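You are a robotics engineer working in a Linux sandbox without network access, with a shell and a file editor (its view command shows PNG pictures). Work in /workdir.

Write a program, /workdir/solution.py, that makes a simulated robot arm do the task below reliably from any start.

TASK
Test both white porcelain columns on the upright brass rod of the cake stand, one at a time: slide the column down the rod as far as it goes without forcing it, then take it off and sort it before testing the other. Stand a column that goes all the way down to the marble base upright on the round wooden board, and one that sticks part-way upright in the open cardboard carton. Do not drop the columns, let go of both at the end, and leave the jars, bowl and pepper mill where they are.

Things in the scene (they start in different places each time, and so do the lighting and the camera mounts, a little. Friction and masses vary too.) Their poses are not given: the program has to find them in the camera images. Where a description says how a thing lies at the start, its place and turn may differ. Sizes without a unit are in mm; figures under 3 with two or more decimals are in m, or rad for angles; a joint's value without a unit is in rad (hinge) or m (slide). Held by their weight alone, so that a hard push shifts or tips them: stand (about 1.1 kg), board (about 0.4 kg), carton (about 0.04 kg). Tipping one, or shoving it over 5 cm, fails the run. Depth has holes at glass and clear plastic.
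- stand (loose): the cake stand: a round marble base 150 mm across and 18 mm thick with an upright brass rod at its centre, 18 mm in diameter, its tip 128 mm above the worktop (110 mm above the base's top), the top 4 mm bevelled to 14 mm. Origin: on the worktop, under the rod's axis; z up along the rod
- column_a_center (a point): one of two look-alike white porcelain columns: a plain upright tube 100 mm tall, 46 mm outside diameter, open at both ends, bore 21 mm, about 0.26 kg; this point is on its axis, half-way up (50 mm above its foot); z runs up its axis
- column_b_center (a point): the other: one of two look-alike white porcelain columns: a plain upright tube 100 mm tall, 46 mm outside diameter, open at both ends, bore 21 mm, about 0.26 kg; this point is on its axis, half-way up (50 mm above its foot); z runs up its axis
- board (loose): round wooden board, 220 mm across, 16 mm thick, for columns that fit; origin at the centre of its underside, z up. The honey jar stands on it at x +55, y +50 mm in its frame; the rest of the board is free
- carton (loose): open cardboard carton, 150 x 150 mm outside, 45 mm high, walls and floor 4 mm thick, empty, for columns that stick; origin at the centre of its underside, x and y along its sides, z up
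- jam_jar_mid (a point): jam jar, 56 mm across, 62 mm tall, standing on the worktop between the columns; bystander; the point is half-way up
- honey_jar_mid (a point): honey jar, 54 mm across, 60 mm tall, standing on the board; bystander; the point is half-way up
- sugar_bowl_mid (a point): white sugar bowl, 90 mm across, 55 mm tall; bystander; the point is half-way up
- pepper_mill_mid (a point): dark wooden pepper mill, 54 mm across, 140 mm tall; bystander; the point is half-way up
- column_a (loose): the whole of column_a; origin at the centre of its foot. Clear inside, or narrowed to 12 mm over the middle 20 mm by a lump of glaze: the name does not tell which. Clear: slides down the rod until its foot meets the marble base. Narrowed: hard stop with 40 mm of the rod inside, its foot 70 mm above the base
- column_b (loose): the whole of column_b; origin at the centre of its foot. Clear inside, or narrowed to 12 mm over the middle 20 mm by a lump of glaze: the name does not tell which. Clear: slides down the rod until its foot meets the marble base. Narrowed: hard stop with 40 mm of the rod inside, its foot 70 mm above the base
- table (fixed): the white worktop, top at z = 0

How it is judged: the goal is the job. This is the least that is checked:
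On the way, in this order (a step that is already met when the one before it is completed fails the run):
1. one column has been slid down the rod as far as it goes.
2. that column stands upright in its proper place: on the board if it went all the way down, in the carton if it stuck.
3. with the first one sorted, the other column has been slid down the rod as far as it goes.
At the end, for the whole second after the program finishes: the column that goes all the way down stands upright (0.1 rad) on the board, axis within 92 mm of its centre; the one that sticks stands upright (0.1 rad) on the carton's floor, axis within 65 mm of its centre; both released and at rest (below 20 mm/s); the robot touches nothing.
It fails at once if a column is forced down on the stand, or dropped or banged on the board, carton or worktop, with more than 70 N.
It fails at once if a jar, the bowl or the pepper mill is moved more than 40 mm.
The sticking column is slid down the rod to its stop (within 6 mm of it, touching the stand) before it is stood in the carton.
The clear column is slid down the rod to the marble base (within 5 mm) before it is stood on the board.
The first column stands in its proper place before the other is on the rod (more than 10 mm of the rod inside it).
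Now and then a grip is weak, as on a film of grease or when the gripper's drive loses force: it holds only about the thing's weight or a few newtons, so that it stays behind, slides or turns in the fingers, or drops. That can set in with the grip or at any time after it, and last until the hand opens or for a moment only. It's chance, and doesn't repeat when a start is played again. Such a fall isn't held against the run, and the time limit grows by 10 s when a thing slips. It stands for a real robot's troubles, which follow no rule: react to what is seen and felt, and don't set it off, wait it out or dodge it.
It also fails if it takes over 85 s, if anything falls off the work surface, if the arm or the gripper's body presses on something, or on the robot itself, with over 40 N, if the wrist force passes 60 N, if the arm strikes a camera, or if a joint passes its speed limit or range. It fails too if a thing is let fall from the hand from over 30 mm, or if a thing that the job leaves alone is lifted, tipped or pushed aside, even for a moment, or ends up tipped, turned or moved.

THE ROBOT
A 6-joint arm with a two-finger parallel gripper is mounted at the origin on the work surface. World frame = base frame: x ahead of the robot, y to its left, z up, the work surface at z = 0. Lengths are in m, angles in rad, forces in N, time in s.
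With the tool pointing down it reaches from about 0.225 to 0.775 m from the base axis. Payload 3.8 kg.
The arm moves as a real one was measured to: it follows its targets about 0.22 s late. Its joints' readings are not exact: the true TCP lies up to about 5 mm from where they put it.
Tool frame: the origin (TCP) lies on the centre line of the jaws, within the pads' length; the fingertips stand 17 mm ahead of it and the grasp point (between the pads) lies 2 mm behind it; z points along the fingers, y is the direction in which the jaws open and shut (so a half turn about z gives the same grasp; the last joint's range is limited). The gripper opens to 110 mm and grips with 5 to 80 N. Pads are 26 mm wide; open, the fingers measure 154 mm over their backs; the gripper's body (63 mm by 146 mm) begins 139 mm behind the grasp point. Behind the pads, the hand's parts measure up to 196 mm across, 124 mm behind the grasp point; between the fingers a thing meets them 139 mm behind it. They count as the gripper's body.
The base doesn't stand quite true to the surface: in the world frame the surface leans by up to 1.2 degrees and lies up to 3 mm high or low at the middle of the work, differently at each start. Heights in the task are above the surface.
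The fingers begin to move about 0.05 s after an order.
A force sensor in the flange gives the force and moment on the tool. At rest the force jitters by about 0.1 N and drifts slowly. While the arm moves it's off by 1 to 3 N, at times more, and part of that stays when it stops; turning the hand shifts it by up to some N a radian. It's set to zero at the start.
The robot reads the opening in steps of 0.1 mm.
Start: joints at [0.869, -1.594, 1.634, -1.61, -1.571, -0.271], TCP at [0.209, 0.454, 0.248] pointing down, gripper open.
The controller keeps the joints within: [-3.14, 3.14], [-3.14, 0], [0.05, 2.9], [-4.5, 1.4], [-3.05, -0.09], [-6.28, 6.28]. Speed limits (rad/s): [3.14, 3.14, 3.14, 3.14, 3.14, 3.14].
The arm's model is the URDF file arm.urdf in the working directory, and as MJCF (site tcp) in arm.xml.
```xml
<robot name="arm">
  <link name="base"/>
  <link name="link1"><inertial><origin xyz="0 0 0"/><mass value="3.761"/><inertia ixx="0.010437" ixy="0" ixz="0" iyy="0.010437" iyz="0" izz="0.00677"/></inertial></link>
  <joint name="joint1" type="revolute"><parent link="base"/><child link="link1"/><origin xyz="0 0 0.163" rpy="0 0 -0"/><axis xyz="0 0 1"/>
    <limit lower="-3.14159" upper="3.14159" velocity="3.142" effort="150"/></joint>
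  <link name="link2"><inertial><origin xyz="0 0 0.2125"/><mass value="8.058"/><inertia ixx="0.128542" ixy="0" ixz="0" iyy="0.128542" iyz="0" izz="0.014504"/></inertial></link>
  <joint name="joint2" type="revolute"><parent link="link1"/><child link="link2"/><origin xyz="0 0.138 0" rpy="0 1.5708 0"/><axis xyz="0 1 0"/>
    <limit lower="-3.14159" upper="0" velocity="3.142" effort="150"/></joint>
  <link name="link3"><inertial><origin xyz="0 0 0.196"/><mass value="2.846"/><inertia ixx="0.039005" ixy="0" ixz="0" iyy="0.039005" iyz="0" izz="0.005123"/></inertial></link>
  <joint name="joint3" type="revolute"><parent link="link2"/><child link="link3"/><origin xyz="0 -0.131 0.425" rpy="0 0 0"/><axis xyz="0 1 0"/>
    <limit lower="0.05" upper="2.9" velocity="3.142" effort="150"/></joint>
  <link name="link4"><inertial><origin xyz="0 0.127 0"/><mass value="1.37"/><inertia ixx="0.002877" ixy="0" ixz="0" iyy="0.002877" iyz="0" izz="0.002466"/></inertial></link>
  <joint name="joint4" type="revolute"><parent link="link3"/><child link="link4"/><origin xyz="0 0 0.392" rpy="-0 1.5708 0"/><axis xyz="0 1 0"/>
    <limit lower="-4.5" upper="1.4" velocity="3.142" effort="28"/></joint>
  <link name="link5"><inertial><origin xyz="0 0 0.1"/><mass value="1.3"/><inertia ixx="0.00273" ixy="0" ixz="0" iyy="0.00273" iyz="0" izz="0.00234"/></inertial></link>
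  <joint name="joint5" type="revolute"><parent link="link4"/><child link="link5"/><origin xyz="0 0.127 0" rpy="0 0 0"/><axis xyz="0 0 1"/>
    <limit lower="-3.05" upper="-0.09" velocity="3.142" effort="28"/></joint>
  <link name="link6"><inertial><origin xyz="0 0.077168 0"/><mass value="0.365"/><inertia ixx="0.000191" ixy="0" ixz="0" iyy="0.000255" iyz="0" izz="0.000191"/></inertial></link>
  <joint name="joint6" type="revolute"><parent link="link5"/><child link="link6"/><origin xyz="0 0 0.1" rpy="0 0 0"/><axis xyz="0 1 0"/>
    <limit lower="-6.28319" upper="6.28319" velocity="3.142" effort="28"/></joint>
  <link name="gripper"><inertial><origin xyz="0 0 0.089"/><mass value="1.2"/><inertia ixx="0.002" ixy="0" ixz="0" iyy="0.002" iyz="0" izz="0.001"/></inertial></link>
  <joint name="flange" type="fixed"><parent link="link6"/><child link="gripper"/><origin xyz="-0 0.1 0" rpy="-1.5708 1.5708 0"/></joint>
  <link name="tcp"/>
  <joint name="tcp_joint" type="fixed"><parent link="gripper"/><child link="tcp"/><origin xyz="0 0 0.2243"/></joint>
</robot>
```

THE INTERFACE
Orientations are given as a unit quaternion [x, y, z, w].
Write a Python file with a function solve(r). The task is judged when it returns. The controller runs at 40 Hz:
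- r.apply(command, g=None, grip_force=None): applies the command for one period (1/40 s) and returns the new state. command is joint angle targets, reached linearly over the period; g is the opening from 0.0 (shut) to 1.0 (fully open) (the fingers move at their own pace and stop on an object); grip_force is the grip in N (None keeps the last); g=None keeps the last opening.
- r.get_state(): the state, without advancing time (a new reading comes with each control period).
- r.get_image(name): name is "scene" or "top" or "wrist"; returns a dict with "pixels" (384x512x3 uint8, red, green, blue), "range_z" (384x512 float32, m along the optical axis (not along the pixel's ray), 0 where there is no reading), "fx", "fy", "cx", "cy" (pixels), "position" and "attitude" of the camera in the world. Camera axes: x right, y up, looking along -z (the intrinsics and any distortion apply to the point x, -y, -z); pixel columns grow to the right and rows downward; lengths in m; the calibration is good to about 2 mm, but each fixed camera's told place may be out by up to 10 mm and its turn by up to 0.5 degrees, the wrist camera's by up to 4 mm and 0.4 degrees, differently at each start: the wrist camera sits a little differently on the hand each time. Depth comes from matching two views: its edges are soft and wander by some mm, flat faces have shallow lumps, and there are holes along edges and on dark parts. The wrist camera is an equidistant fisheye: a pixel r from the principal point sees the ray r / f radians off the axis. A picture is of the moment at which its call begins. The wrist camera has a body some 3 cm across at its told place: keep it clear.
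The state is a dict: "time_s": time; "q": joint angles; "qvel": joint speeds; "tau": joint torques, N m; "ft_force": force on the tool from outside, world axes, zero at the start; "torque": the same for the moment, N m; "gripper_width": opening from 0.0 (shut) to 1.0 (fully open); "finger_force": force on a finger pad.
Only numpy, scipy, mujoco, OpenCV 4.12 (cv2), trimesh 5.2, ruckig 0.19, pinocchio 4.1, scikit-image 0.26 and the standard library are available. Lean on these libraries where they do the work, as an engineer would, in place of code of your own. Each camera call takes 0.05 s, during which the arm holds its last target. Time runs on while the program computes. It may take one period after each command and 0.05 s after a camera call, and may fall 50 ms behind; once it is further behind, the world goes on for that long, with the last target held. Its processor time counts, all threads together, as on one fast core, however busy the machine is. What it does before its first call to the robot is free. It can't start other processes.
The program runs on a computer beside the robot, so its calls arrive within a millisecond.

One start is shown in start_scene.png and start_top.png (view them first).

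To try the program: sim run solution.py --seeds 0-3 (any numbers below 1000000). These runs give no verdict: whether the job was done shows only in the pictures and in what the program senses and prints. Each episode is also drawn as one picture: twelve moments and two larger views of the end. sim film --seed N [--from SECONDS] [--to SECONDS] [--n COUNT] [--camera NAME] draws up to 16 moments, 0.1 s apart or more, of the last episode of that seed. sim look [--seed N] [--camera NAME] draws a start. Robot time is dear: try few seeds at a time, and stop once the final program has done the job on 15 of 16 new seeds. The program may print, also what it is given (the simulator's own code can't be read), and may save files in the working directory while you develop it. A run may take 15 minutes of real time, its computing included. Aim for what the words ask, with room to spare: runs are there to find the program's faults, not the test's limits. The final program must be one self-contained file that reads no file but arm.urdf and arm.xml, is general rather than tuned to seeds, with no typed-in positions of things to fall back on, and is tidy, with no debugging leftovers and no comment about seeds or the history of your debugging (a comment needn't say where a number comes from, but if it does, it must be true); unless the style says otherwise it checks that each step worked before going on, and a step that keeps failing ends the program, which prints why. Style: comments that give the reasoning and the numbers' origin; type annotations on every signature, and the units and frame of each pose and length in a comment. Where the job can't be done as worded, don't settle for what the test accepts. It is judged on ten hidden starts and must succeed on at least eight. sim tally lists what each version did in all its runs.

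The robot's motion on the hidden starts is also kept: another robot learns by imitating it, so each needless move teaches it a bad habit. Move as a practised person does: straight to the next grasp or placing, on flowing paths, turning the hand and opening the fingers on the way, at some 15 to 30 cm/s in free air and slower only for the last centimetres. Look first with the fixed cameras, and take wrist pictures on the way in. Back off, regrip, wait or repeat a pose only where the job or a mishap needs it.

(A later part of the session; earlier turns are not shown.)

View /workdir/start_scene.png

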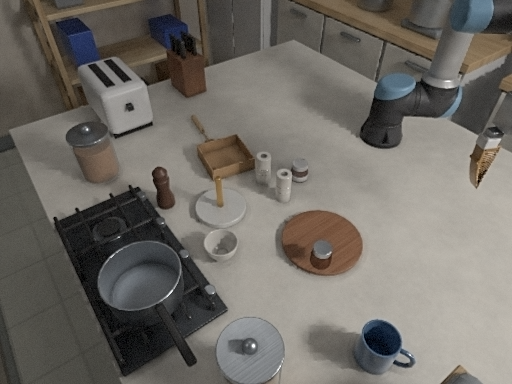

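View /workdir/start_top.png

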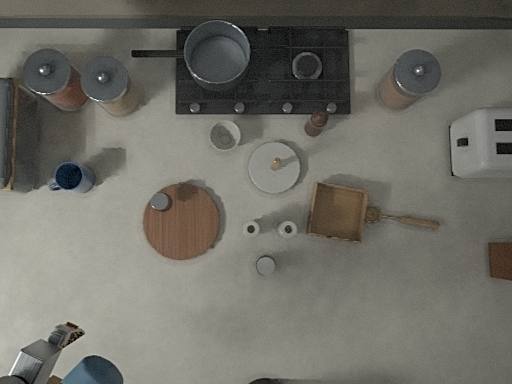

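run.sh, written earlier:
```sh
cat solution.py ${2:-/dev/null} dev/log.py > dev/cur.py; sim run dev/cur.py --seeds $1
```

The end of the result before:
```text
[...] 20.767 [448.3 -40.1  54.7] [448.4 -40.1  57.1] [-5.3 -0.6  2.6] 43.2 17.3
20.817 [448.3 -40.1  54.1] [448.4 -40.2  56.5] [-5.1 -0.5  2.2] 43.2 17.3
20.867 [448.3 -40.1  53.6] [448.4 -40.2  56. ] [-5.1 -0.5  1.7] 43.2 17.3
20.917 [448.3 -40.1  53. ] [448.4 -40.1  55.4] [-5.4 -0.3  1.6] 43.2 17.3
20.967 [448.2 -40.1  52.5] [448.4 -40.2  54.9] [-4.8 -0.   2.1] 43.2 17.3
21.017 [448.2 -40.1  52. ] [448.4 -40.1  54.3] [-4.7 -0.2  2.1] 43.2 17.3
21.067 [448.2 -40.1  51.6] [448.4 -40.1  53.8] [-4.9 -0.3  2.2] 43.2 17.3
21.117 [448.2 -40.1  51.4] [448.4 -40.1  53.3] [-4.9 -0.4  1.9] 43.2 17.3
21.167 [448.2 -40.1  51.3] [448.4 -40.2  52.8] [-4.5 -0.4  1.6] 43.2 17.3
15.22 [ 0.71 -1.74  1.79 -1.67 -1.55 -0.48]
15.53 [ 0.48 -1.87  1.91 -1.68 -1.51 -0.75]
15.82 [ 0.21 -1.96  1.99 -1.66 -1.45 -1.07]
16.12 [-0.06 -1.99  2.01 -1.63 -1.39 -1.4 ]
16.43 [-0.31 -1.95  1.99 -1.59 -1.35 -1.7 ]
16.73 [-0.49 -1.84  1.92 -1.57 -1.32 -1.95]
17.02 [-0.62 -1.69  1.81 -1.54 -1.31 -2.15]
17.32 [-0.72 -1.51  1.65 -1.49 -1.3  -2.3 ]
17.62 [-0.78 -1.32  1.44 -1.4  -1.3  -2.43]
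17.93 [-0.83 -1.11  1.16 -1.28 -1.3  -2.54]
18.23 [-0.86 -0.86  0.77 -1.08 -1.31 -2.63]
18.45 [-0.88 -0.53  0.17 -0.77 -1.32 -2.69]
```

```bash
cd /workdir; PYTHONPATH=dev python3 - <<'E'
import ed
from ed import rep
def between(a,b,new):
    i=ed.s.index(a);j=ed.s.index(b,i);rep(ed.s[i:j],new)
between("    def wrist_clearance","    def raise_floor",'''    def can_lower_to(self, pose: Array, obstacles: Array) -> bool:
        """Whether the arm reaches a pose from 0.16 m above it, with the elbow still bent and the
        wrist clear of the worktop and of obstacle points (m)."""
        for lift in (0.16, 0.0):
            joints = self.solve_joints(pose + [0.0, 0.0, lift, 0.0, 0.0])
            if joints is None or joints[2] < 0.35:
                return False
        links = np.array([self.data.body(f"link{n}").xpos for n in (4, 5, 6)]) @ self.level
        links[:, 2] -= self.floor
        # Each wrist joint is taken as a ball of 85 mm radius, generous for an arm of this size.
        nearest = np.linalg.norm(obstacles[:, None] - links, axis=2).min(initial=1.0)
        return min(nearest, links[:, 2].min()) > 0.085

''')
rep("self.arm.wrist_clearance(pose, tall) > 0.01:","self.arm.can_lower_to(pose, tall):")
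rep("(0.5, 0.35, 0.65)):","(0.5, 0.3, 0.7, 0.0)):")
rep("""            if abs(lean) > 2.0 or self.arm.wrist_clearance(np.r_[column.centre, turn],
                                                           obstacles) < 0.02:
""","""            # Pitched by more than 1.15 rad, the camera would come within 30 mm of the worktop.
            if (abs(lean) * max(share, 1 - share) > 1.15
                    or not self.arm.can_lower_to(np.r_[column.centre, turn], obstacles)):
""")
rep("""-> tuple[Array, Array, Array]:
        \"\"\"The column's axis towards its top, the pose to take it in, and the spot (m) to stand it
        on. `last_foot`""","""-> tuple[Array, Array, Array, float]:
        \"\"\"The column's axis towards its top, the pose to take it in, and the spot (m) and the yaw
        (rad) to stand it at. `last_foot`""")
rep("""        for _, axis, pose, lean in sorted(plans, key=lambda plan: plan[0]):
            spot = self.free_spot(column.centre, pose[3:] - [0.0, lean])
            if spot is not None:
                return axis, pose, spot
""","""        plans.sort(key=lambda plan: plan[0])
        for (_, axis, pose, lean), swing in product(plans[:8], (0.0, 1.0, -1.0)):
            spot = self.free_spot(column.centre, pose[3:] + [swing, -lean])
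            if spot is not None:
                return axis, pose, spot, pose[3] + swing
""")
rep("axis, grasp, spot = self.plan","axis, grasp, spot, yaw = self.plan")
rep("upright = self.holding(spot, height, grasp[3])","upright = self.holding(spot, height, yaw)")
rep("""        self.measure_held()
        self.set_down(spot, grasp[3])""","""        self.set_down(spot, yaw)""")
rep("""        # It swings upright only once it is above everything within its own length.
        height = tallest_between(self.obstacles, grasp, spot, COLUMN_LENGTH) + HEADROOM
""","""        # It swings upright only once it and the leaning hand are above everything around.
        height = tallest_between(self.obstacles, grasp, spot, 0.2) + HEADROOM / 2
""")
rep("np.r_[grasp[:2], upright[2] + 0.01, grasp[3:]]","np.r_[grasp[:2], upright[2], grasp[3:]]")
rep("""            self.stand_up(last_foot)
            self.locate()
""","""            self.stand_up(last_foot)
""")
rep("""        yaw = arm.lead[3]
        if span(arm.tool()[0], foot) > 0.012:  # else the open fingers already fit round it
""","""        yaw, (position, axes) = arm.lead[3], arm.tool()
        between_jaws = span(position, foot) < 0.03 and abs((foot - position) @ axes[:, 1]) < 0.01
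        if not between_jaws:
""")
rep("ATTEMPTS = 5  # per column; more would not fit into the time limit","ATTEMPTS = 7  # per column: one slip may use up three, as its signs come one after the other")
E
sh dev/run.sh 5-5 dev/inj.py; sh dev/run.sh 7-7 dev/inj.py
```

```text
seed 5: ran (48.83 s, 0.43 s of it while the program computed)
  peaks (forces smoothed over 0.04 s; joint_speed as a share of its limit): {'wrist_N': 11.3, 'joint_speed': 0.7}
  printed:
    INJECT (2, 6.0, 0.3, True)
    10.0 s, column 1: it stopped 0.2 mm above the marble.
    15.1 s, column 1: it stands in its place, the board.
    22.9 s, column 2: it stopped 70.2 mm above the marble.
    25.0 s, column 2: it was stopped well above its support.
    25.2 s, column 2: it is not where the fingers had it.
    25.3 s, column 2: it slipped out of the fingers.
    46.9 s, column 2: it stands in its place, the carton.
    LOG /workdir/data/log_464846.pkl t=47.4
seed 5 drawn, picture: /workdir/pics/film_31_5.png
1 run
seed 7: ran (23.69 s, 0.29 s of it while the program computed)
  peaks (forces smoothed over 0.04 s; joint_speed as a share of its limit): {'wrist_N': 7.85, 'joint_speed': 0.43}
  printed:
    INJECT (1, 5.9, 0.3, True)
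     7.4 s, column 1: it stopped 70.2 mm above the marble.
     9.6 s, column 1: it was stopped well above its support.
     9.7 s, column 1: it is not where the fingers had it.
     9.9 s, column 1: it slipped out of the fingers.
    Stopped: the path leaves the arm's reach.
    LOG /workdir/data/log_436826.pkl t=22.4
seed 7 drawn, picture: /workdir/pics/film_32_7.png
1 run
```

```bash
cd /workdir; python3 dev/t.py 436826 19 23 | awk 'NR%8==0'; python3 -c "
import pickle,numpy as np
S,I=pickle.load(open('data/log_436826.pkl','rb'))
for s in S[-130::12]+S[-1:]:print(round(s[3]['time_s'],2),s[0].round(2))"; sim film --seed 5 --from 32 --to 47 --n 16
```

View /workdir/pics/part_2_5.png

```text
19.167 [ 608.  -409.7  154.5] [ 610.9 -410.   177.2] [-0.6  0.3  0.7] 74.0 0.0
19.367 [ 606.  -409.4  130.9] [ 608.4 -410.   155. ] [-1.7  0.6  0.5] 74.0 0.0
19.567 [ 606.1 -409.1  112.7] [ 606.6 -409.6  132.7] [-1.4  0.8  0.6] 74.0 0.0
19.767 [ 606.2 -408.9   94.7] [ 606.3 -409.3  113.6] [-1.2 -0.   0.4] 74.0 0.0
19.967 [ 606.4 -408.6   78.6] [ 606.3 -409.    95.5] [-1.8  0.5  0.7] 74.0 0.0
20.167 [ 606.5 -408.5   71.8] [ 606.4 -408.7   80.6] [-0.5  0.5  1.1] 74.0 0.0
20.367 [ 606.5 -408.5   67.5] [ 606.5 -408.6   72.7] [-1.1  0.4  0.5] 74.0 0.0
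20.567 [ 606.5 -408.5   66.9] [ 606.5 -408.5   68.4] [-1.4  0.   1.2] 74.0 0.0
20.767 [ 606.5 -408.5   66.9] [ 606.5 -408.4   67.2] [-1.6  0.8  2.8] 42.3 40.0
21.017 [ 606.4 -408.6   75.5] [ 606.5 -408.3   67.4] [-1.1  1.1 -1.1] 41.3 40.0
21.217 [ 606.2 -409.   102.3] [ 606.2 -408.5   78. ] [-0.9  0.2 -2.9] 41.3 40.0
21.417 [ 605.9 -409.4  129.3] [ 606.2 -409.1  101.6] [-1.3  0.5 -1.9] 41.3 40.0
21.617 [ 605.6 -409.8  156.3] [ 606.1 -409.6  128.1] [-1.1 -0.1 -3.7] 41.3 40.0
21.817 [ 605.4 -410.2  183.3] [ 605.9 -410.   155. ] [-0.6 -0.1 -2.7] 41.3 40.0
22.017 [ 605.1 -410.5  210.3] [ 605.7 -410.5  182. ] [-1.6  0.7 -2. ] 41.3 40.0
22.217 [ 604.9 -410.9  237.3] [ 605.6 -411.1  209.1] [-1.3  1.2 -1.8] 41.3 40.0
19.02 [-0.85 -0.74  0.59 -1.14 -1.4  -2.65]
19.32 [-0.85 -0.77  0.74 -1.26 -1.41 -2.65]
19.62 [-0.85 -0.77  0.81 -1.34 -1.41 -2.65]
19.92 [-0.85 -0.76  0.87 -1.4  -1.41 -2.65]
20.22 [-0.85 -0.76  0.89 -1.42 -1.41 -2.65]
20.52 [-0.85 -0.76  0.89 -1.43 -1.41 -2.65]
20.87 [-0.85 -0.76  0.89 -1.43 -1.41 -2.65]
21.17 [-0.85 -0.77  0.84 -1.37 -1.41 -2.65]
21.47 [-0.85 -0.77  0.74 -1.26 -1.41 -2.65]
21.77 [-0.85 -0.76  0.61 -1.15 -1.41 -2.65]
22.07 [-0.86 -0.71  0.43 -1.01 -1.41 -2.65]
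22.29 [-0.86 -0.63  0.18 -0.85 -1.41 -2.65]
picture: /workdir/pics/part_2_5.png
```

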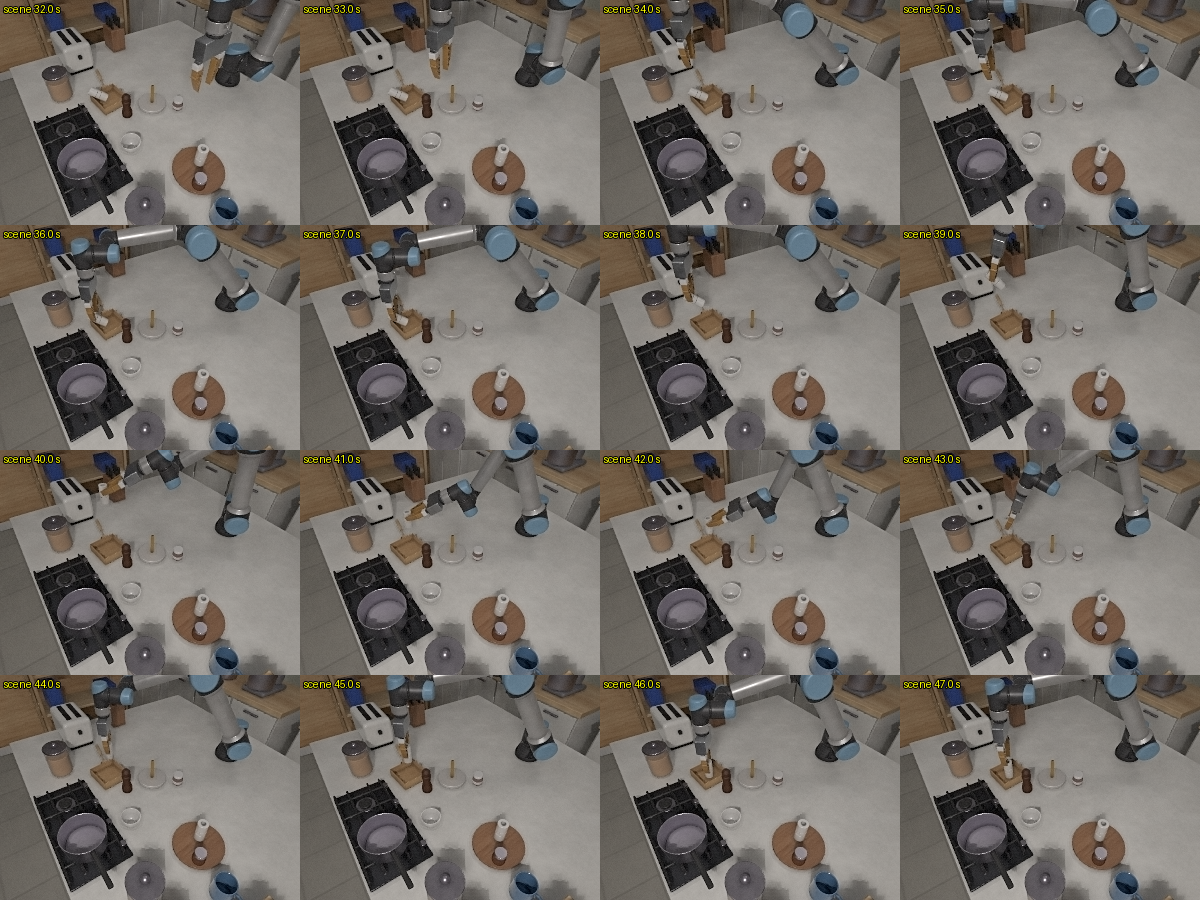

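```bash
cd /workdir; PYTHONPATH=dev python3 - <<'E'
from ed import rep
rep("""        # It swings upright only once it and the leaning hand are above everything around.
        height = tallest_between(self.obstacles, grasp, spot, 0.2) + HEADROOM / 2
        upright = self.holding(spot, height, yaw)
        arm.head_for((np.r_[grasp[:2], upright[2], grasp[3:]], FAST / 2), (upright, FAST / 2))
""","""        # It goes up the way the hand came, and swings upright above whatever is within its length.
        height = max(tallest_between(self.obstacles, grasp, spot, COLUMN_LENGTH) + HEADROOM, 0.08)
        arm.head_for((grasp + 0.14 * up, FAST / 2), (self.holding(spot, height, yaw), FAST / 2))
""")
rep("""        top = spot[2] + COLUMN_LENGTH
        arm.head_for((np.r_[arm.lead[:2], top + FINGERTIP + 0.05, arm.lead[3:]], FAST))""","""        clear = spot[2] + COLUMN_LENGTH + FINGERTIP + 0.05
        arm.head_for((np.r_[arm.lead[:2], clear, arm.lead[3:]], FAST))""")
rep("""    # In the pictures porcelain is under 15 % saturated; brass, wood and the fingers over 30 %.""","""    # Porcelain is nearly colourless even in tinted light, unlike brass, wood and the fingers.""")
E
sh dev/run.sh 7-7 dev/inj.py; awk 'length>100{print FNR": "length}' solution.py; sed -n '/^class ColumnJob/,/def plan_stand_up/p' solution.py
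```

```text
seed 7: ran (46.71 s, 0.38 s of it while the program computed)
  peaks (forces smoothed over 0.04 s; joint_speed as a share of its limit): {'wrist_N': 8.69, 'joint_speed': 0.55}
  printed:
    INJECT (1, 5.9, 0.3, True)
     7.4 s, column 1: it stopped 70.2 mm above the marble.
     9.6 s, column 1: it was stopped well above its support.
     9.9 s, column 1: it slipped out of the fingers.
    29.1 s, column 1: it stands in its place, the carton.
    32.3 s, column 2: the grip went weak.
    40.2 s, column 2: it stopped 0.1 mm above the marble.
    44.8 s, column 2: it stands in its place, the board.
    LOG /workdir/data/log_436826.pkl t=45.3
seed 7 drawn, picture: /workdir/pics/film_33_7.png
1 run
353: 101
828: 101
928: 101
968: 101
class ColumnJob:
    """Tests and sorts one column, and mends what goes wrong on the way."""

    def __init__(self, arm: Arm, camera: WristCamera, layout: Layout, index: int,
                 lookout: Array) -> None:
        """`lookout` is a pose in which the arm leaves the top camera's view free."""
        self.arm, self.camera, self.layout = arm, camera, layout
        self.index, self.lookout = index, lookout
        self.held: Tube | None = None  # the column in the tool frame, while it is gripped
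        self.verdict: str | None = None  # "board" or "carton", once it is tested
        self.weak_for = 0.0  # s for which the pads' force has been low
        self.rod_views: deque[Array] = deque(maxlen=2)  # m, the last pictures' points on the rod

    @property
    def column(self) -> Tube:
        """Where the column is believed to be."""
        if self.held is None:
            return self.layout.columns[self.index]
        position, axes = self.arm.tool()
        return Tube(position + axes @ self.held.centre, axes @ self.held.axis)

    @property
    def obstacles(self) -> Array:
        """Points (m) on top of everything else."""
        return self.layout.obstacles(self.index)

    def say(self, news: str) -> None:
        """Print news of this column."""
        print(f"{self.arm.state['time_s']:4.1f} s, column {self.index + 1}: {news}.")

    def on_rod(self) -> bool:
        """Whether the rod is inside the column."""
        foot = self.column.foot
        return span(foot, self.layout.rod) < BORE_RADIUS and foot[2] < ROD_TIP - 2 * ROD_BEVEL

    def is_sorted(self) -> bool:
        """Whether it stands in its place; 45 mm off the spot is still well inside either one."""
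        if self.verdict is None:
            return False
        spot, column = self.layout.places[self.verdict], self.column
        return (span(column.foot, spot) < 0.045 and column.lean < UPRIGHT / 2
                and abs(column.foot[2] - spot[2]) < STOP_TOLERANCE)

    def run(self) -> None:
        """Do the job, taking it up again from wherever a mishap leaves the column."""
        for attempt in range(ATTEMPTS):
            try:
                if attempt:
                    self.recover()
                if not self.is_sorted():
                    self.pick()
                    if self.verdict is None:
                        self.test()
                    self.place()
                self.say(f"it stands in its place, the {self.verdict}")
                return
            except Mishap as mishap:
                self.arm.watch = None
                self.say(str(mishap))
        raise GiveUp(f"column {self.index + 1} is not sorted after {ATTEMPTS} attempts")

    # What is felt and seen on the way.

    def watch_way(self) -> None:
        """Stop if the hand or its load runs into something."""
        if np.linalg.norm(self.arm.push()) > BUMP:
            self.arm.halt()
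            raise Mishap("the hand met something in its way")

    def watch_grip(self) -> None:
        """As watch_way, and also notice jaws that shut on nothing or lose their force."""
        self.watch_way()
        if not self.jaws_filled():
            raise Mishap("it slipped out of the fingers")
        self.tighten_if_weak()
        if self.weak_for > 0.11:  # the fingers answer an order in 0.05 s: squeezing has not helped
            raise Mishap("the grip went weak")

    def tighten_if_weak(self) -> None:
        """Squeeze harder as soon as the pads' force sags."""
        if self.arm.state["finger_force"] < 0.8 * GRIP:
            self.arm.grip = HARDEST_GRIP
            self.weak_for += PERIOD
        else:
            self.weak_for = 0.0

    def jaws_filled(self) -> bool:
        """Whether the jaws are a column's width apart; the soft pads give by up to 7 mm."""
        return -0.010 < self.arm.width - 2 * COLUMN_RADIUS < 0.003

    def measure_held(self) -> float:
        """Measure the held column, and the rod if in view; return how far (m) the foot slipped."""
        white, coloured = self.camera.look()
        expected = self.column
        seen = fit_tube(white, expected)
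        if seen is None:
            raise Mishap("it is not where the fingers had it")
        position, axes = self.arm.tool()
        self.held = Tube((seen.centre - position) @ axes, seen.axis @ axes)
        brass = coloured[(span(coloured, self.layout.rod) < 0.022)
                         & (coloured[:, 2] < ROD_TIP + 0.004)]
        if span(seen.foot, self.layout.rod) > 0.04 and np.sum(brass[:, 2] > STUCK_FOOT) > 60:
            self.rod_views.append(thin(brass, 300))
        return float(np.linalg.norm(seen.foot - expected.foot))

    def check_held(self, tolerance: float = SLIP) -> None:
        """See that the column has kept its place in the fingers, to within `tolerance` (m)."""
        slip = self.measure_held()
        if slip > tolerance:
            raise Mishap(f"it slid {1000 * slip:.0f} mm in the fingers")
        if slip > SLIP:
            self.arm.grip = HARDEST_GRIP
            self.say(f"it slid {1000 * slip:.0f} mm in the fingers, which is allowed for")

    def read_verdict(self) -> None:
        """Sort a column that has stopped on the rod by the height of its foot."""
        for place, stop in (("board", BASE_TOP), ("carton", STUCK_FOOT)):
            if self.on_rod() and abs(self.column.foot[2] - stop) < STOP_TOLERANCE:
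                self.verdict = place

    # Poses.

    def holding(self, place: Array, height: float, yaw: float) -> Array:
        """The pose at `yaw` (rad) that has the held column upright over a place (m), with its
        foot at `height` (m). The hand pitches to undo any turn of the column between the pads."""
        pose = np.r_[place[:2], height, yaw, np.arctan2(self.held.axis[0], -self.held.axis[2])]
        pose[:3] -= tool_axes(pose) @ self.held.foot
        return pose

    def choose_yaw(self, foot: Array, *wishes: float) -> float:
        """The yaw (rad) nearest the wished ones at which the open hand has room round a column
        that stands at `foot` (m)."""
        obstacles = self.obstacles
        distance = span(obstacles, foot)  # what is nearer than 30 mm is the rod, between the jaws
        obstacles = obstacles[(distance > 0.03) & (distance < 0.13) & (obstacles[:, 2] > 0.025)]
        yaws = np.mean(wishes) + np.radians(np.arange(-90, 91, 10))
        room = np.array([hand_clearance(np.r_[foot + UP * GRASP_HEIGHT, yaw, 0.0], obstacles)
                         for yaw in yaws])
        # Each millimetre of room short of 15 mm weighs as much as 0.2 rad of turning.
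        best = np.argmin(np.abs(yaws - np.mean(wishes)) + 200 * np.maximum(0.015 - room, 0.0))
        if room[best] <= 0:
            raise GiveUp("there is no room for the fingers beside the column")
        return float(yaws[best])

    # The steps.

    def pick(self) -> None:
        """Take the standing column from above, correcting its place by a picture on the way."""
        arm, foot = self.arm, self.column.foot
        arm.opening, arm.watch = OPENING, self.watch_way
        yaw, (position, axes) = arm.lead[3], arm.tool()
        between_jaws = span(position, foot) < 0.03 and abs((foot - position) @ axes[:, 1]) < 0.01
        if not between_jaws:
            # With the camera facing the rod, little turning is left for the way there.
            to_rod = yaw if self.on_rod() else bearing(self.layout.rod - foot[:2], bearing(foot))
            yaw = self.choose_yaw(foot, yaw, to_rod)
            clear = foot + UP * (COLUMN_LENGTH + FINGERTIP + 0.015)
            self.reach_over(np.r_[clear + UP * 0.035, yaw, 0.0])
            arm.head_for((np.r_[clear, yaw, 0.0], FAST / 2))
            arm.run_until(lambda: span(arm.tool()[0], foot) < 0.035)  # earlier, a finger hides it
            self.locate()
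        grasp = self.column.foot + self.column.axis * GRASP_HEIGHT
        arm.head_for((np.r_[grasp[:2], max(grasp[2], arm.lead[2] - 0.010), yaw, 0.0], FAST / 2),
                     (np.r_[grasp, yaw, 0.0], FAST * 0.6))
        self.close_on_column()

    def reach_over(self, pose: Array) -> None:
        """Send the empty hand to a pose, over whatever stands between."""
        arm, start = self.arm, self.arm.lead
        tallest = max(tallest_between(self.obstacles, start, pose, 0.08),
                      self.column.centre[2] + COLUMN_LENGTH / 2)
        height = tallest + HEADROOM + FINGERTIP
        rise, cross = ((np.r_[p[:2], max(p[2], height), p[3:]], FAST) for p in (start, pose))
        arm.head_for(rise)
        # It rises some 55 mm more before it has moved sideways by the fingers' spare room.
        arm.run_until(lambda: arm.tool()[0][2] > height - 0.055)
        arm.head_for(*arm.waypoints, cross)
        arm.run_out()

    def locate(self) -> None:
        """Measure the free column with the wrist camera."""
        seen = fit_tube(self.camera.look()[0], self.column)
        if seen is None or seen.axis @ self.column.axis < np.cos(0.3):
            raise Mishap("it is not where it was expected")
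        self.layout.register(seen.centre, self.column.centre)
        self.layout.columns[self.index] = seen

    def close_on_column(self) -> None:
        """Finish the move, grip, and check the grip by the jaws' width, their force and sight."""
        arm = self.arm
        arm.arrive()
        arm.opening, arm.grip, arm.watch = 0.0, GRIP, None
        arm.run_until(lambda: arm.state["finger_force"] > 0.9 * GRIP and self.jaws_filled(), 0.6)
        if not self.jaws_filled():
            raise Mishap("the jaws did not close on it")
        position, axes = arm.tool()
        self.held = Tube((self.column.centre - position) @ axes, self.column.axis @ axes)
        self.rod_views.clear()
        self.measure_held()
        arm.watch = self.watch_grip

    def carry(self, place: Array, yaw: float) -> None:
        """Lift the column, see that it came along, and head for a place (m) and a yaw (rad)."""
        arm, foot, on_rod = self.arm, self.column.foot, self.on_rod()
        tallest = tallest_between(self.obstacles, foot, place, COLUMN_RADIUS + 0.025)
        height = max(tallest + HEADROOM, foot[2])
        arm.head_for((self.holding(foot, height, arm.lead[3]), 2 * ON_ROD if on_rod else FAST))
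        # The picture must show some lift, yet come before the lead point has to turn the corner.
        arm.run_until(lambda: not arm.waypoints or self.column.foot[2] > foot[2] + 0.035)
        self.check_held()
        if on_rod and arm.waypoints:  # a column that lagged on the rod would drag the stand over
            arm.run_out()
            self.check_held()
        # The hand starts sideways about 0.25 s after the order, by when the foot is well clear.
        beside = tallest_between(self.obstacles, foot, foot, COLUMN_RADIUS + 0.025)
        arm.run_until(lambda: self.column.foot[2] > beside - 0.006)
        arm.head_for(*arm.waypoints, (self.holding(place, height, yaw), FAST))
        arm.run_out()
        self.check_held(HEADROOM / 2)  # nearly there: going on is now the quickest way to support

    def test(self) -> None:
        """Slide the column down the rod until it stops, and note where that is."""
        arm, layout = self.arm, self.layout
        # The fingers and the column hide the rod unless the camera leads, to within 0.8 rad.
        ahead = bearing(layout.rod - self.column.foot[:2], bearing(layout.rod))
        yaw = self.choose_yaw(np.r_[layout.rod, BASE_TOP],
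                              np.clip(arm.lead[3], ahead - 0.8, ahead + 0.8))
        self.carry(layout.rod, yaw)
        for attempt in range(3):
            if attempt or not self.rod_views:
                self.view_rod_again(yaw)
            layout.rod = fit_rod(np.vstack(self.rod_views), layout.rod)
            self.slide_down(yaw)
            self.read_verdict()
            self.say(f"it stopped {1000 * (self.column.foot[2] - BASE_TOP):.1f} mm above the marble")
            if self.verdict:
                return
        raise Mishap("it reached neither stop on the rod in three tries")

    def view_rod_again(self, yaw: float) -> None:
        """Draw the column back, at `yaw` (rad), until it no longer hides the rod."""
        self.carry(self.layout.rod - 0.05 * np.array([np.cos(yaw), np.sin(yaw)]), yaw)
        self.arm.arrive()
        self.rod_views.clear()
        self.check_held()
        if not self.rod_views:
            raise Mishap("the wrist camera does not find the rod")

    def slide_down(self, yaw: float) -> None:
        """Lower the column along the rod at `yaw` (rad) until it is stopped, and measure it."""
        arm, rod = self.arm, self.layout.rod
        # It slows down wherever it may be stopped: at the tip, at the lump and at the marble.
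        stages = ((ROD_TIP + 2 * ROD_BEVEL, ON_ROD), (ROD_TIP - ROD_BEVEL, ENTRY),
                  (STUCK_FOOT + CREEP_GAP, ON_ROD * 0.7), (STUCK_FOOT - CREEP_GAP, CREEP),
                  (BASE_TOP + CREEP_GAP, ON_ROD), (BASE_TOP - 2 * STOP_TOLERANCE, CREEP))
        over = self.holding(rod, ROD_TIP + HEADROOM, yaw)
        over[2] = max(over[2], arm.lead[2])
        arm.head_for((over, FAST), *((self.holding(rod, foot, yaw), v) for foot, v in stages))
        arm.run_until(lambda: span(self.column.foot, rod) < 0.02)
        self.feel_for_stop()  # should the grip fail now, the rod is the best place for the column
        self.measure_held()
        arm.watch = self.watch_grip

    def feel_for_stop(self) -> None:
        """Follow the waypoints until something bears the column, or to their end."""
        arm = self.arm
        arm.watch = self.tighten_if_weak
        arm.run_until(lambda: arm.push()[2] > TOUCH or np.linalg.norm(arm.push()) > BUMP
                      or not self.jaws_filled(), 0.5)
        arm.halt()
        if not self.jaws_filled():
            raise Mishap("it slipped out of the fingers")

    def place(self) -> None:
        """Stand the tested column in its place, and check it by a picture on the way up."""
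        arm, spot = self.arm, self.layout.places[self.verdict]
        yaw = self.choose_yaw(spot, arm.lead[3])
        self.carry(spot, yaw)
        self.set_down(spot, yaw)
        clear = spot[2] + COLUMN_LENGTH + FINGERTIP + 0.05
        arm.head_for((np.r_[arm.lead[:2], clear, arm.lead[3:]], FAST))
        arm.run_out()
        self.locate()
        if not self.is_sorted():
            raise Mishap("it does not stand upright in its place")

    def set_down(self, spot: Array, yaw: float) -> None:
        """Lower the column onto a spot (m) at `yaw` (rad), and let go once it is borne."""
        gap = np.clip(self.column.foot[2] - spot[2], 0.0, CREEP_GAP)
        braking = np.clip(self.column.foot[2] - spot[2], 0.0, 0.03)
        self.arm.head_for((self.holding(spot, spot[2] + braking, yaw), FAST * 0.8),
                          (self.holding(spot, spot[2] + gap, yaw), ON_ROD),
                          (self.holding(spot, spot[2] - 2 * STOP_TOLERANCE, yaw), CREEP))
        self.land(spot[2])

    def land(self, support: float) -> None:
        """Finish lowering onto a support of known height (m), and let go only if it is there."""
        self.feel_for_stop()
        if self.column.foot[2] > support + STOP_TOLERANCE:
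            self.measure_held()  # it may have come down early by sliding in the fingers
            if self.column.foot[2] > support + 0.02:  # more than it may be let fall
                raise Mishap("it was stopped well above its support")
        self.release()

    def release(self) -> None:
        """Open the fingers."""
        self.layout.columns[self.index] = self.column
        self.held, self.arm.watch, self.arm.opening, self.arm.grip = None, None, OPENING, GRIP
        if not self.arm.run_until(lambda: self.arm.width > OPENING - 0.015):
            raise GiveUp("the gripper does not open")

    # After a mishap.

    def recover(self) -> None:
        """Get back to a free, standing column whose place is known."""
        if self.held is not None and self.jaws_filled():
            self.put_down_nearby()
        else:
            self.arm.head_for()
            self.release()
        last_foot = self.column.foot
        self.search()
        if self.column.lean > UPRIGHT and not self.on_rod():
            self.stand_up(last_foot)
        self.read_verdict()  # left on the rod, it has gone as far as its weight takes it

    def put_down_nearby(self) -> None:
        """Squeeze harder, and give a badly held column the nearest support before it can fall."""
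        arm = self.arm
        arm.grip = HARDEST_GRIP
        arm.halt(coast=True)
        pose, rod = arm.lead, self.layout.rod
        foot, yaw = pose[:3] + tool_axes(pose) @ self.held.foot, pose[3]  # once the hand is still
        if self.on_rod() or (self.verdict and span(foot, rod) < BORE_RADIUS - ROD_TIP_RADIUS):
            stop = BASE_TOP if self.verdict == "board" or foot[2] < STUCK_FOOT - 0.01 else STUCK_FOOT
            arm.head_for((self.holding(rod, min(foot[2], stop + CREEP_GAP), yaw), ON_ROD / 2),
                         (self.holding(rod, stop - STOP_TOLERANCE, yaw), CREEP))
            self.land(stop)
            return
        # Free worktop, the place it was taken from or the place it is meant for, but not the rod.
        spots = [self.free_spot(foot, self.holding(foot, 0.0, yaw)[3:]),
                 self.layout.places.get(self.verdict)]
        if self.layout.columns[self.index].lean < UPRIGHT:
            spots.append(self.layout.columns[self.index].foot)
        spots = [spot for spot in spots if spot is not None and span(spot, rod) > COLUMN_RADIUS]
        if not spots:
            raise GiveUp("there is no free place to put the column down")
        spot = min(spots, key=lambda spot: span(spot, foot))
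        if span(spot, foot) > 0.01:
            tallest = tallest_between(self.obstacles, foot, spot, COLUMN_RADIUS + 0.005)
            height = max(foot[2], tallest + HEADROOM / 2)
            arm.head_for((self.holding(foot, height, yaw), FAST / 2))
            arm.run_until(lambda: self.column.foot[2] > tallest)
            arm.head_for(*arm.waypoints, (self.holding(spot, height, yaw), FAST))
            arm.run_out()
        self.set_down(spot, yaw)

    def free_spot(self, near: Array, turn: Array) -> Array | None:
        """The nearest point (m) on the worktop to `near` (m) with room for a column and for the
        open hand at `turn` (yaw and pitch, rad), or None."""
        obstacles = self.obstacles
        shifts = np.mgrid[-10:11, -10:11].reshape(2, -1).T * 0.02
        spots = near[:2] + shifts[np.argsort(np.linalg.norm(shifts, axis=1))]
        radius = np.linalg.norm(spots, axis=1)
        free = ((cKDTree(obstacles[:, :2]).query(spots)[0] > COLUMN_RADIUS + 0.012)
                & (radius > REACH[0] + 0.05) & (radius < REACH[1] - 0.05))
        tall = thin(obstacles[(obstacles[:, 2] > 0.025) & (span(obstacles, near) < 0.5)], 1500)
        for spot in spots[free]:
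            pose = np.r_[spot, GRASP_HEIGHT, turn]
            if hand_clearance(pose, tall) > 0.01 and self.arm.can_lower_to(pose, tall):
                return np.r_[spot, 0.0]
        return None

    def search(self) -> None:
        """Find the column: from where the hand is, else from higher up, else from the top camera."""
        arm, layout = self.arm, self.layout
        on_rod = standing_at(np.r_[layout.rod, (BASE_TOP + STUCK_FOOT) / 2])
        above_all = STUCK_FOOT + COLUMN_LENGTH + HEADROOM + FINGERTIP
        for pose in (arm.lead, np.r_[arm.lead[:2], above_all, arm.lead[3], 0.0]):
            arm.head_for((pose, FAST))
            arm.arrive(0.01)
            found = self.at_rest(lambda: self.standing_nearby(self.column, on_rod))
            if found:
                layout.columns[self.index] = found
                return
        # It has toppled, and may have rolled anywhere and pushed the light carton on its way.
        arm.head_for((self.lookout, FAST))
        arm.arrive(0.03)
        shift = np.zeros(3) if layout.top_shift is None else layout.top_shift
        found = self.at_rest(lambda: find_stray_column(
            HeightMap(arm.picture("top"), arm.level).white + shift, self.obstacles, 0.003))
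        if found is None:
            raise Mishap("no camera finds it at rest")
        layout.columns[self.index] = found
        layout.survey(HeightMap(arm.picture("top"), arm.level), shift)

    def standing_nearby(self, *guesses: Tube) -> Tube | None:
        """The column if the wrist camera sees it standing, at one of the guesses or elsewhere."""
        white = self.camera.look()[0]
        white = white[tube_distance(white, self.layout.columns[1 - self.index]) > 0.008]
        found = next(filter(None, (fit_tube(white, guess) for guess in guesses)), None)
        found = found or find_stray_column(thin(white, 8000), self.obstacles, 0.001)
        return found if found and found.lean < TIPPING else None

    @staticmethod
    def at_rest(find: Callable[[], Tube | None]) -> Tube | None:
        """The column once three sightings agree, as it may rock or roll; None if it is unseen."""
        centres: deque[Array] = deque(maxlen=3)
        for _ in range(30):
            found = find()
            if found is None:
                return None
            centres.append(found.centre)
            sideways = tube_coordinates(np.array(centres), found)[0]
            if len(centres) == 3 and sideways.max() < 0.0015:
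                return found
        return None

    def plan_stand_up(self, last_foot: Array) -> tuple[Array, Array, Array, float]:
```

```bash
cd /workdir; PYTHONPATH=dev python3 - <<'E'
from ed import rep
rep("""        self.measure_held()
        arm.watch = self.watch_grip

    def feel_for_stop""","""        self.measure_held()
        reached = self.column.foot[2]
        if arm.push()[2] < TOUCH / 2 and reached > BASE_TOP + STOP_TOLERANCE:
            # A true stop would still bear it. That was a passing jolt, so it slides on.
            arm.head_for(*((self.holding(rod, foot, yaw), v) for foot, v in stages if foot < reached))
            self.feel_for_stop()
            self.measure_held()
        arm.watch = self.watch_grip

    def feel_for_stop""")
rep("arm.head_for(*((self.holding(rod, foot, yaw), v) for foot, v in stages if foot < reached))","arm.head_for(*((self.holding(rod, z, yaw), v) for z, v in stages if z < reached))")
rep("(self.holding(rod, foot, yaw), v) for foot, v in stages))","(self.holding(rod, z, yaw), v) for z, v in stages))")
rep("        # It slows down wherever it may be stopped: at the tip, at the lump and at the marble.\n","        # Heights of the foot (m) and speeds to them (m/s). It slows down wherever it may be\n        # stopped: at the tip, at the lump and at the marble.\n")
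rep("Move until the hand itself is `within`","Move until the hand is `within`")
rep("""            self.say(f"it stopped {1000 * (self.column.foot[2] - BASE_TOP):.1f} mm above the marble")
""","""            gap = self.column.foot[2] - BASE_TOP  # m
            self.say(f"it stopped {1000 * gap:.1f} mm above the marble")
""")
rep("""            stop = BASE_TOP if self.verdict == "board" or foot[2] < STUCK_FOOT - 0.01 else STUCK_FOOT
""","""            clear_inside = self.verdict == "board" or foot[2] < STUCK_FOOT - 0.01
            stop = BASE_TOP if clear_inside else STUCK_FOOT
""")
rep("Find the column: from where the hand is, else from higher up, else from the top camera.","Find the column from where the hand is, else from higher up, else by the top camera.")
rep("""        # The arm's outline smears""","""        # The arm's outline smears""")
rep("# Nothing but the robot itself is taller than 0.22 m within its reach.","# The kitchen things within reach measure under 0.2 m; what is higher is the robot.")
rep("SLIP = 0.004  # m at the column's foot, about ten times the scatter of the in-hand fit","SLIP = 0.004  # m at the column's foot; the in-hand fit repeats to well under 1 mm")
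E
awk 'length>100{print FNR": "length}' solution.py; sim run solution.py --seeds 100-105
```

```text
seed 100: ran (28.08 s, 0.21 s of it while the program computed)
  peaks (forces smoothed over 0.04 s; joint_speed as a share of its limit): {'wrist_N': 8.59, 'joint_speed': 0.31}
  printed:
     7.4 s, column 1: it stopped 69.8 mm above the marble.
    11.8 s, column 1: it stands in its place, the carton.
    21.7 s, column 2: it stopped 0.0 mm above the marble.
    26.3 s, column 2: it stands in its place, the board.
seed 101: ran (28.25 s, 0.2 s of it while the program computed)
  peaks (forces smoothed over 0.04 s; joint_speed as a share of its limit): {'wrist_N': 6.86, 'joint_speed': 0.34}
  printed:
     7.5 s, column 1: it stopped 69.5 mm above the marble.
    12.3 s, column 1: it stands in its place, the carton.
    21.4 s, column 2: it stopped -0.3 mm above the marble.
    26.5 s, column 2: it stands in its place, the board.
seed 102: ran (27.22 s, 0.23 s of it while the program computed)
  peaks (forces smoothed over 0.04 s; joint_speed as a share of its limit): {'wrist_N': 10.45, 'joint_speed': 0.23}
  printed:
     9.3 s, column 1: it stopped -0.2 mm above the marble.
    14.2 s, column 1: it stands in its place, the board.
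    21.1 s, column 2: it stopped 69.7 mm above the marble.
    25.4 s, column 2: it stands in its place, the carton.
seed 103: ran (27.42 s, 0.22 s of it while the program computed)
  peaks (forces smoothed over 0.04 s; joint_speed as a share of its limit): {'wrist_N': 7.35, 'joint_speed': 0.28}
  printed:
     8.0 s, column 1: it stopped 69.2 mm above the marble.
    12.2 s, column 1: it stands in its place, the carton.
    20.4 s, column 2: it stopped -0.4 mm above the marble.
    25.6 s, column 2: it stands in its place, the board.
seed 104: ran (26.93 s, 0.18 s of it while the program computed)
  peaks (forces smoothed over 0.04 s; joint_speed as a share of its limit): {'wrist_N': 8.18, 'joint_speed': 0.27}
  printed:
     9.7 s, column 1: it stopped -0.2 mm above the marble.
    14.3 s, column 1: it stands in its place, the board.
    20.7 s, column 2: it stopped 69.5 mm above the marble.
    25.2 s, column 2: it stands in its place, the carton.
seed 105: ran (27.43 s, 0.23 s of it while the program computed)
  peaks (forces smoothed over 0.04 s; joint_speed as a share of its limit): {'wrist_N': 8.89, 'joint_speed': 0.29}
  printed:
     7.5 s, column 1: it stopped 69.3 mm above the marble.
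    12.3 s, column 1: it stands in its place, the carton.
    20.9 s, column 2: it stopped -0.3 mm above the marble.
    25.7 s, column 2: it stands in its place, the board.
seed 100 drawn, picture: /workdir/pics/film_39_100.png
seed 101 drawn, picture: /workdir/pics/film_39_101.png
seed 102 drawn, picture: /workdir/pics/film_39_102.png
seed 103 drawn, picture: /workdir/pics/film_39_103.png
seed 104 drawn, picture: /workdir/pics/film_39_104.png
seed 105 drawn, picture: /workdir/pics/film_39_105.png
6 run
```

```bash
cd /workdir; sim run solution.py --seeds 106-110 | grep -v drawn; sim run solution.py --seeds 111-115 | grep -v drawn; sim tally | tail -2
python3 - <<'E'
import cv2,glob,numpy as np
T=[]
for s in range(100,116):
    im=cv2.imread(sorted(glob.glob(f'pics/film_*_{s}.png'))[-1]);t=np.hstack([im[775:1025,170:430],im[775:1025,650:1150]]).copy();cv2.putText(t,str(s),(5,25),0,.8,(0,0,255),2);T.append(cv2.resize(t,None,fx=.85,fy=.85))
T+=[T[0]*0]*2
cv2.imwrite('dev/end.png',np.vstack([np.hstack(T[i:i+3]) for i in range(0,18,3)]))
E
```

View /workdir/dev/end.png

```text
seed 106: ran (25.96 s, 0.18 s of it while the program computed)
  peaks (forces smoothed over 0.04 s; joint_speed as a share of its limit): {'wrist_N': 13.16, 'joint_speed': 0.39}
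  printed:
     6.8 s, column 1: it stopped 69.6 mm above the marble.
    11.2 s, column 1: it stands in its place, the carton.
    19.5 s, column 2: it stopped -0.2 mm above the marble.
    24.2 s, column 2: it stands in its place, the board.
seed 107: ran (28.77 s, 0.25 s of it while the program computed)
  peaks (forces smoothed over 0.04 s; joint_speed as a share of its limit): {'wrist_N': 9.11, 'joint_speed': 0.29}
  printed:
    10.4 s, column 1: it stopped 0.0 mm above the marble.
    14.9 s, column 1: it stands in its place, the board.
    22.5 s, column 2: it stopped 69.9 mm above the marble.
    27.0 s, column 2: it stands in its place, the carton.
seed 108: ran (27.7 s, 0.2 s of it while the program computed)
  peaks (forces smoothed over 0.04 s; joint_speed as a share of its limit): {'wrist_N': 8.15, 'joint_speed': 0.25}
  printed:
     7.5 s, column 1: it stopped 68.9 mm above the marble.
    12.2 s, column 1: it stands in its place, the carton.
    21.1 s, column 2: it stopped -0.6 mm above the marble.
    25.9 s, column 2: it stands in its place, the board.
seed 109: ran (26.39 s, 0.22 s of it while the program computed)
  peaks (forces smoothed over 0.04 s; joint_speed as a share of its limit): {'wrist_N': 9.5, 'joint_speed': 0.27}
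  printed:
     9.3 s, column 1: it stopped -0.1 mm above the marble.
    13.8 s, column 1: it stands in its place, the board.
    20.3 s, column 2: it stopped 69.7 mm above the marble.
    24.6 s, column 2: it stands in its place, the carton.
seed 110: ran (27.33 s, 0.18 s of it while the program computed)
  peaks (forces smoothed over 0.04 s; joint_speed as a share of its limit): {'wrist_N': 8.1, 'joint_speed': 0.45}
  printed:
     7.6 s, column 1: it stopped 70.0 mm above the marble.
    11.8 s, column 1: it stands in its place, the carton.
    20.5 s, column 2: it stopped -0.0 mm above the marble.
    25.6 s, column 2: it stands in its place, the board.
5 run
seed 111: ran (29.19 s, 0.24 s of it while the program computed)
  peaks (forces smoothed over 0.04 s; joint_speed as a share of its limit): {'wrist_N': 8.62, 'joint_speed': 0.34}
  printed:
    10.0 s, column 1: it stopped -0.3 mm above the marble.
    15.3 s, column 1: it stands in its place, the board.
    23.0 s, column 2: it stopped 69.4 mm above the marble.
    27.4 s, column 2: it stands in its place, the carton.
seed 112: ran (27.47 s, 0.24 s of it while the program computed)
  peaks (forces smoothed over 0.04 s; joint_speed as a share of its limit): {'wrist_N': 9.58, 'joint_speed': 0.24}
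  printed:
     9.0 s, column 1: it stopped -0.1 mm above the marble.
    13.6 s, column 1: it stands in its place, the board.
    21.2 s, column 2: it stopped 69.7 mm above the marble.
    25.7 s, column 2: it stands in its place, the carton.
seed 113: ran (30.62 s, 0.17 s of it while the program computed)
  peaks (forces smoothed over 0.04 s; joint_speed as a share of its limit): {'wrist_N': 10.28, 'joint_speed': 0.36}
  printed:
     4.9 s, column 1: the grip went weak.
    10.8 s, column 1: it stopped 70.3 mm above the marble.
    15.0 s, column 1: it stands in its place, the carton.
    23.5 s, column 2: it stopped 0.3 mm above the marble.
    28.9 s, column 2: it stands in its place, the board.
seed 114: ran (26.85 s, 0.2 s of it while the program computed)
  peaks (forces smoothed over 0.04 s; joint_speed as a share of its limit): {'wrist_N': 9.38, 'joint_speed': 0.28}
  printed:
     9.1 s, column 1: it stopped -0.4 mm above the marble.
    13.6 s, column 1: it stands in its place, the board.
    20.2 s, column 2: it stopped 69.5 mm above the marble.
    25.1 s, column 2: it stands in its place, the carton.
seed 115: ran (27.43 s, 0.21 s of it while the program computed)
  peaks (forces smoothed over 0.04 s; joint_speed as a share of its limit): {'wrist_N': 8.12, 'joint_speed': 0.41}
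  printed:
     7.3 s, column 1: it stopped 69.9 mm above the marble.
    11.4 s, column 1: it stands in its place, the carton.
    20.7 s, column 2: it stopped 0.1 mm above the marble.
    25.7 s, column 2: it stands in its place, the board.
5 run
version 10, dev/cur.py: 1 runs, on seeds 7; peak wrist force 9 N, highest fall 109 mm, largest shift of a thing to be left alone 0 mm
version 11, solution.py as it stands: 16 runs, on seeds 100-115; peak wrist force 13 N, highest fall 0 mm, largest shift of a thing to be left alone 0 mm
```

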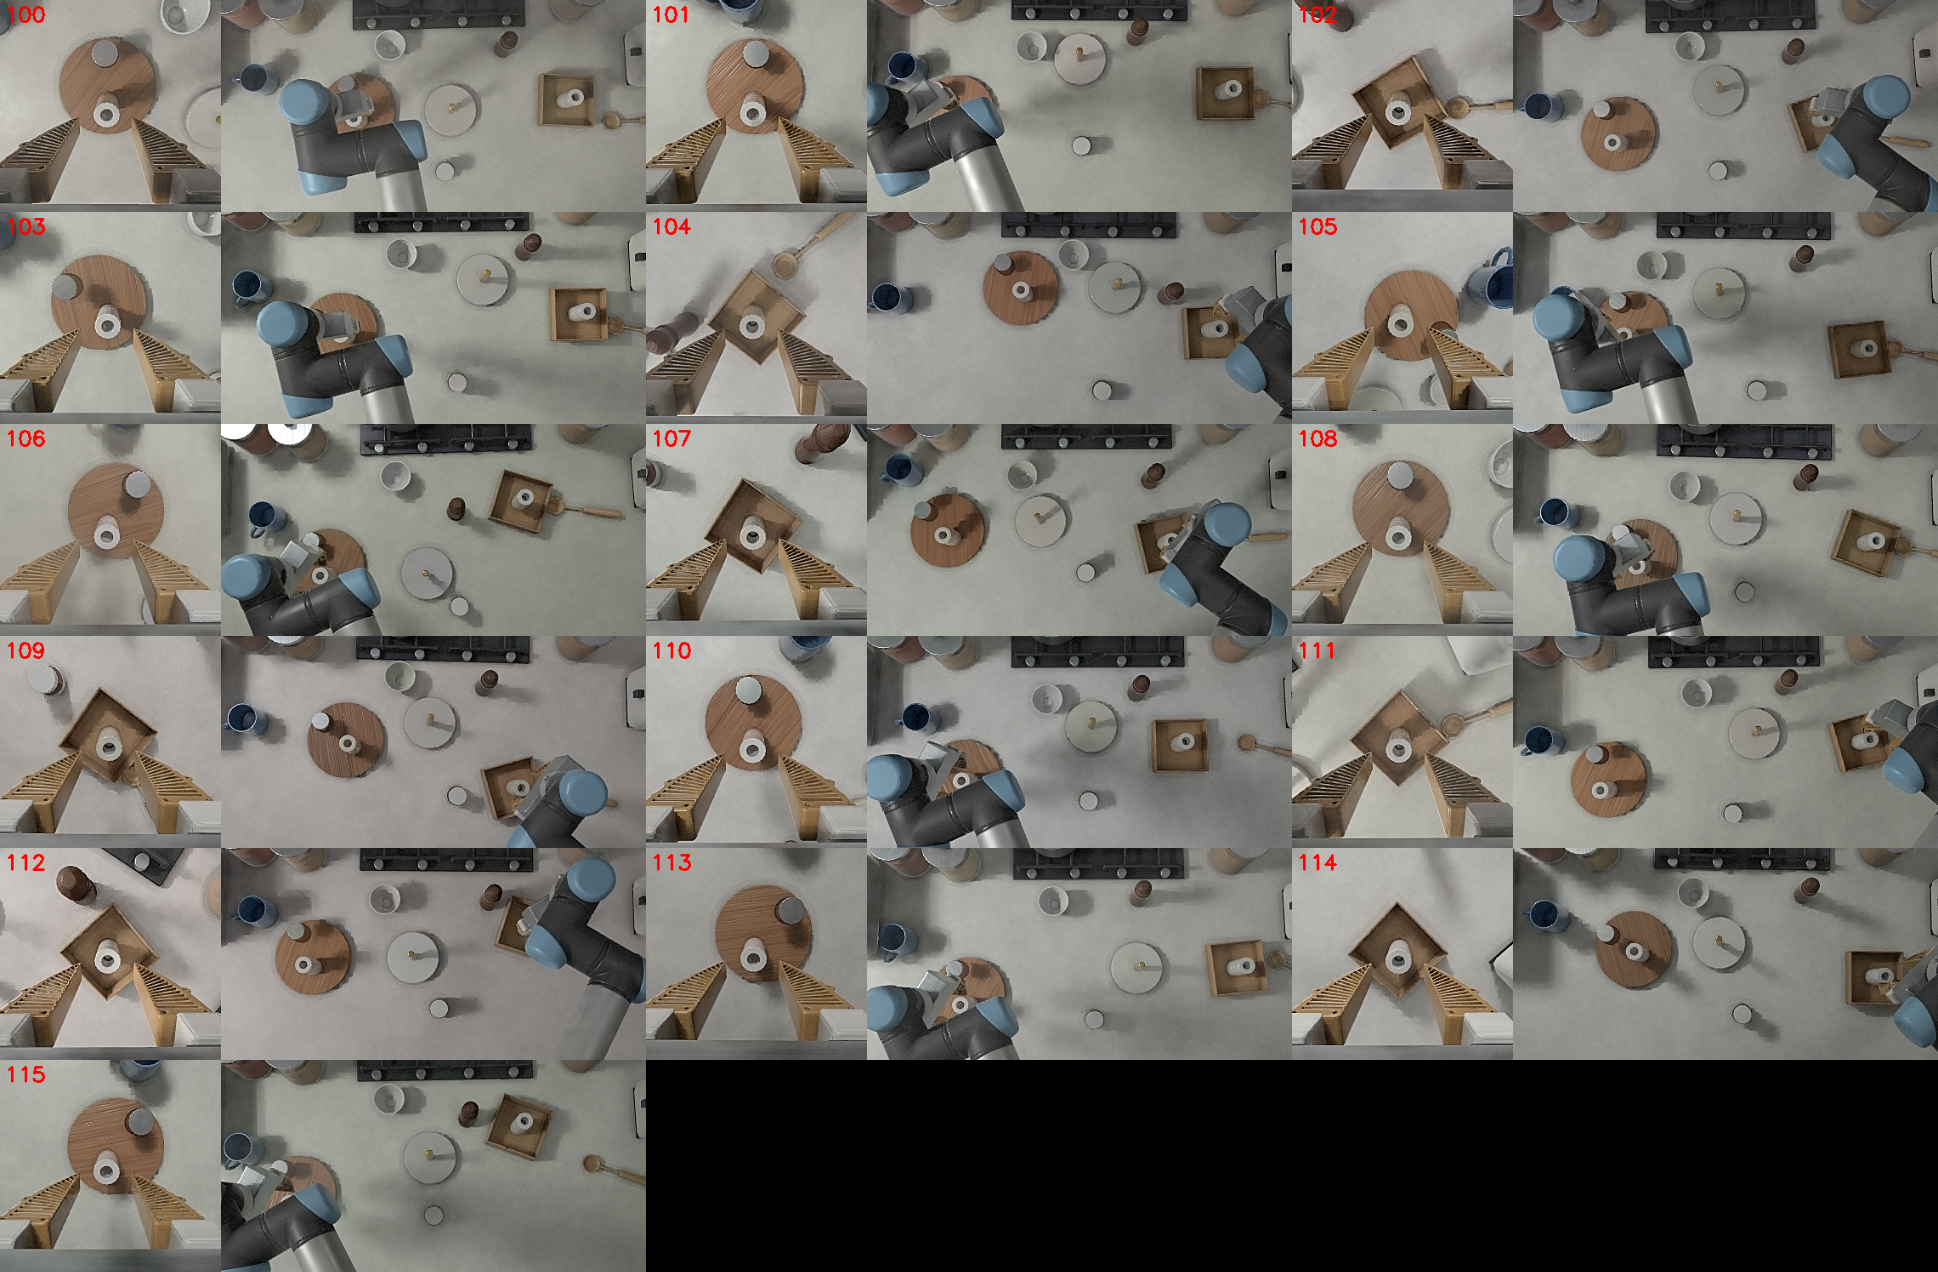

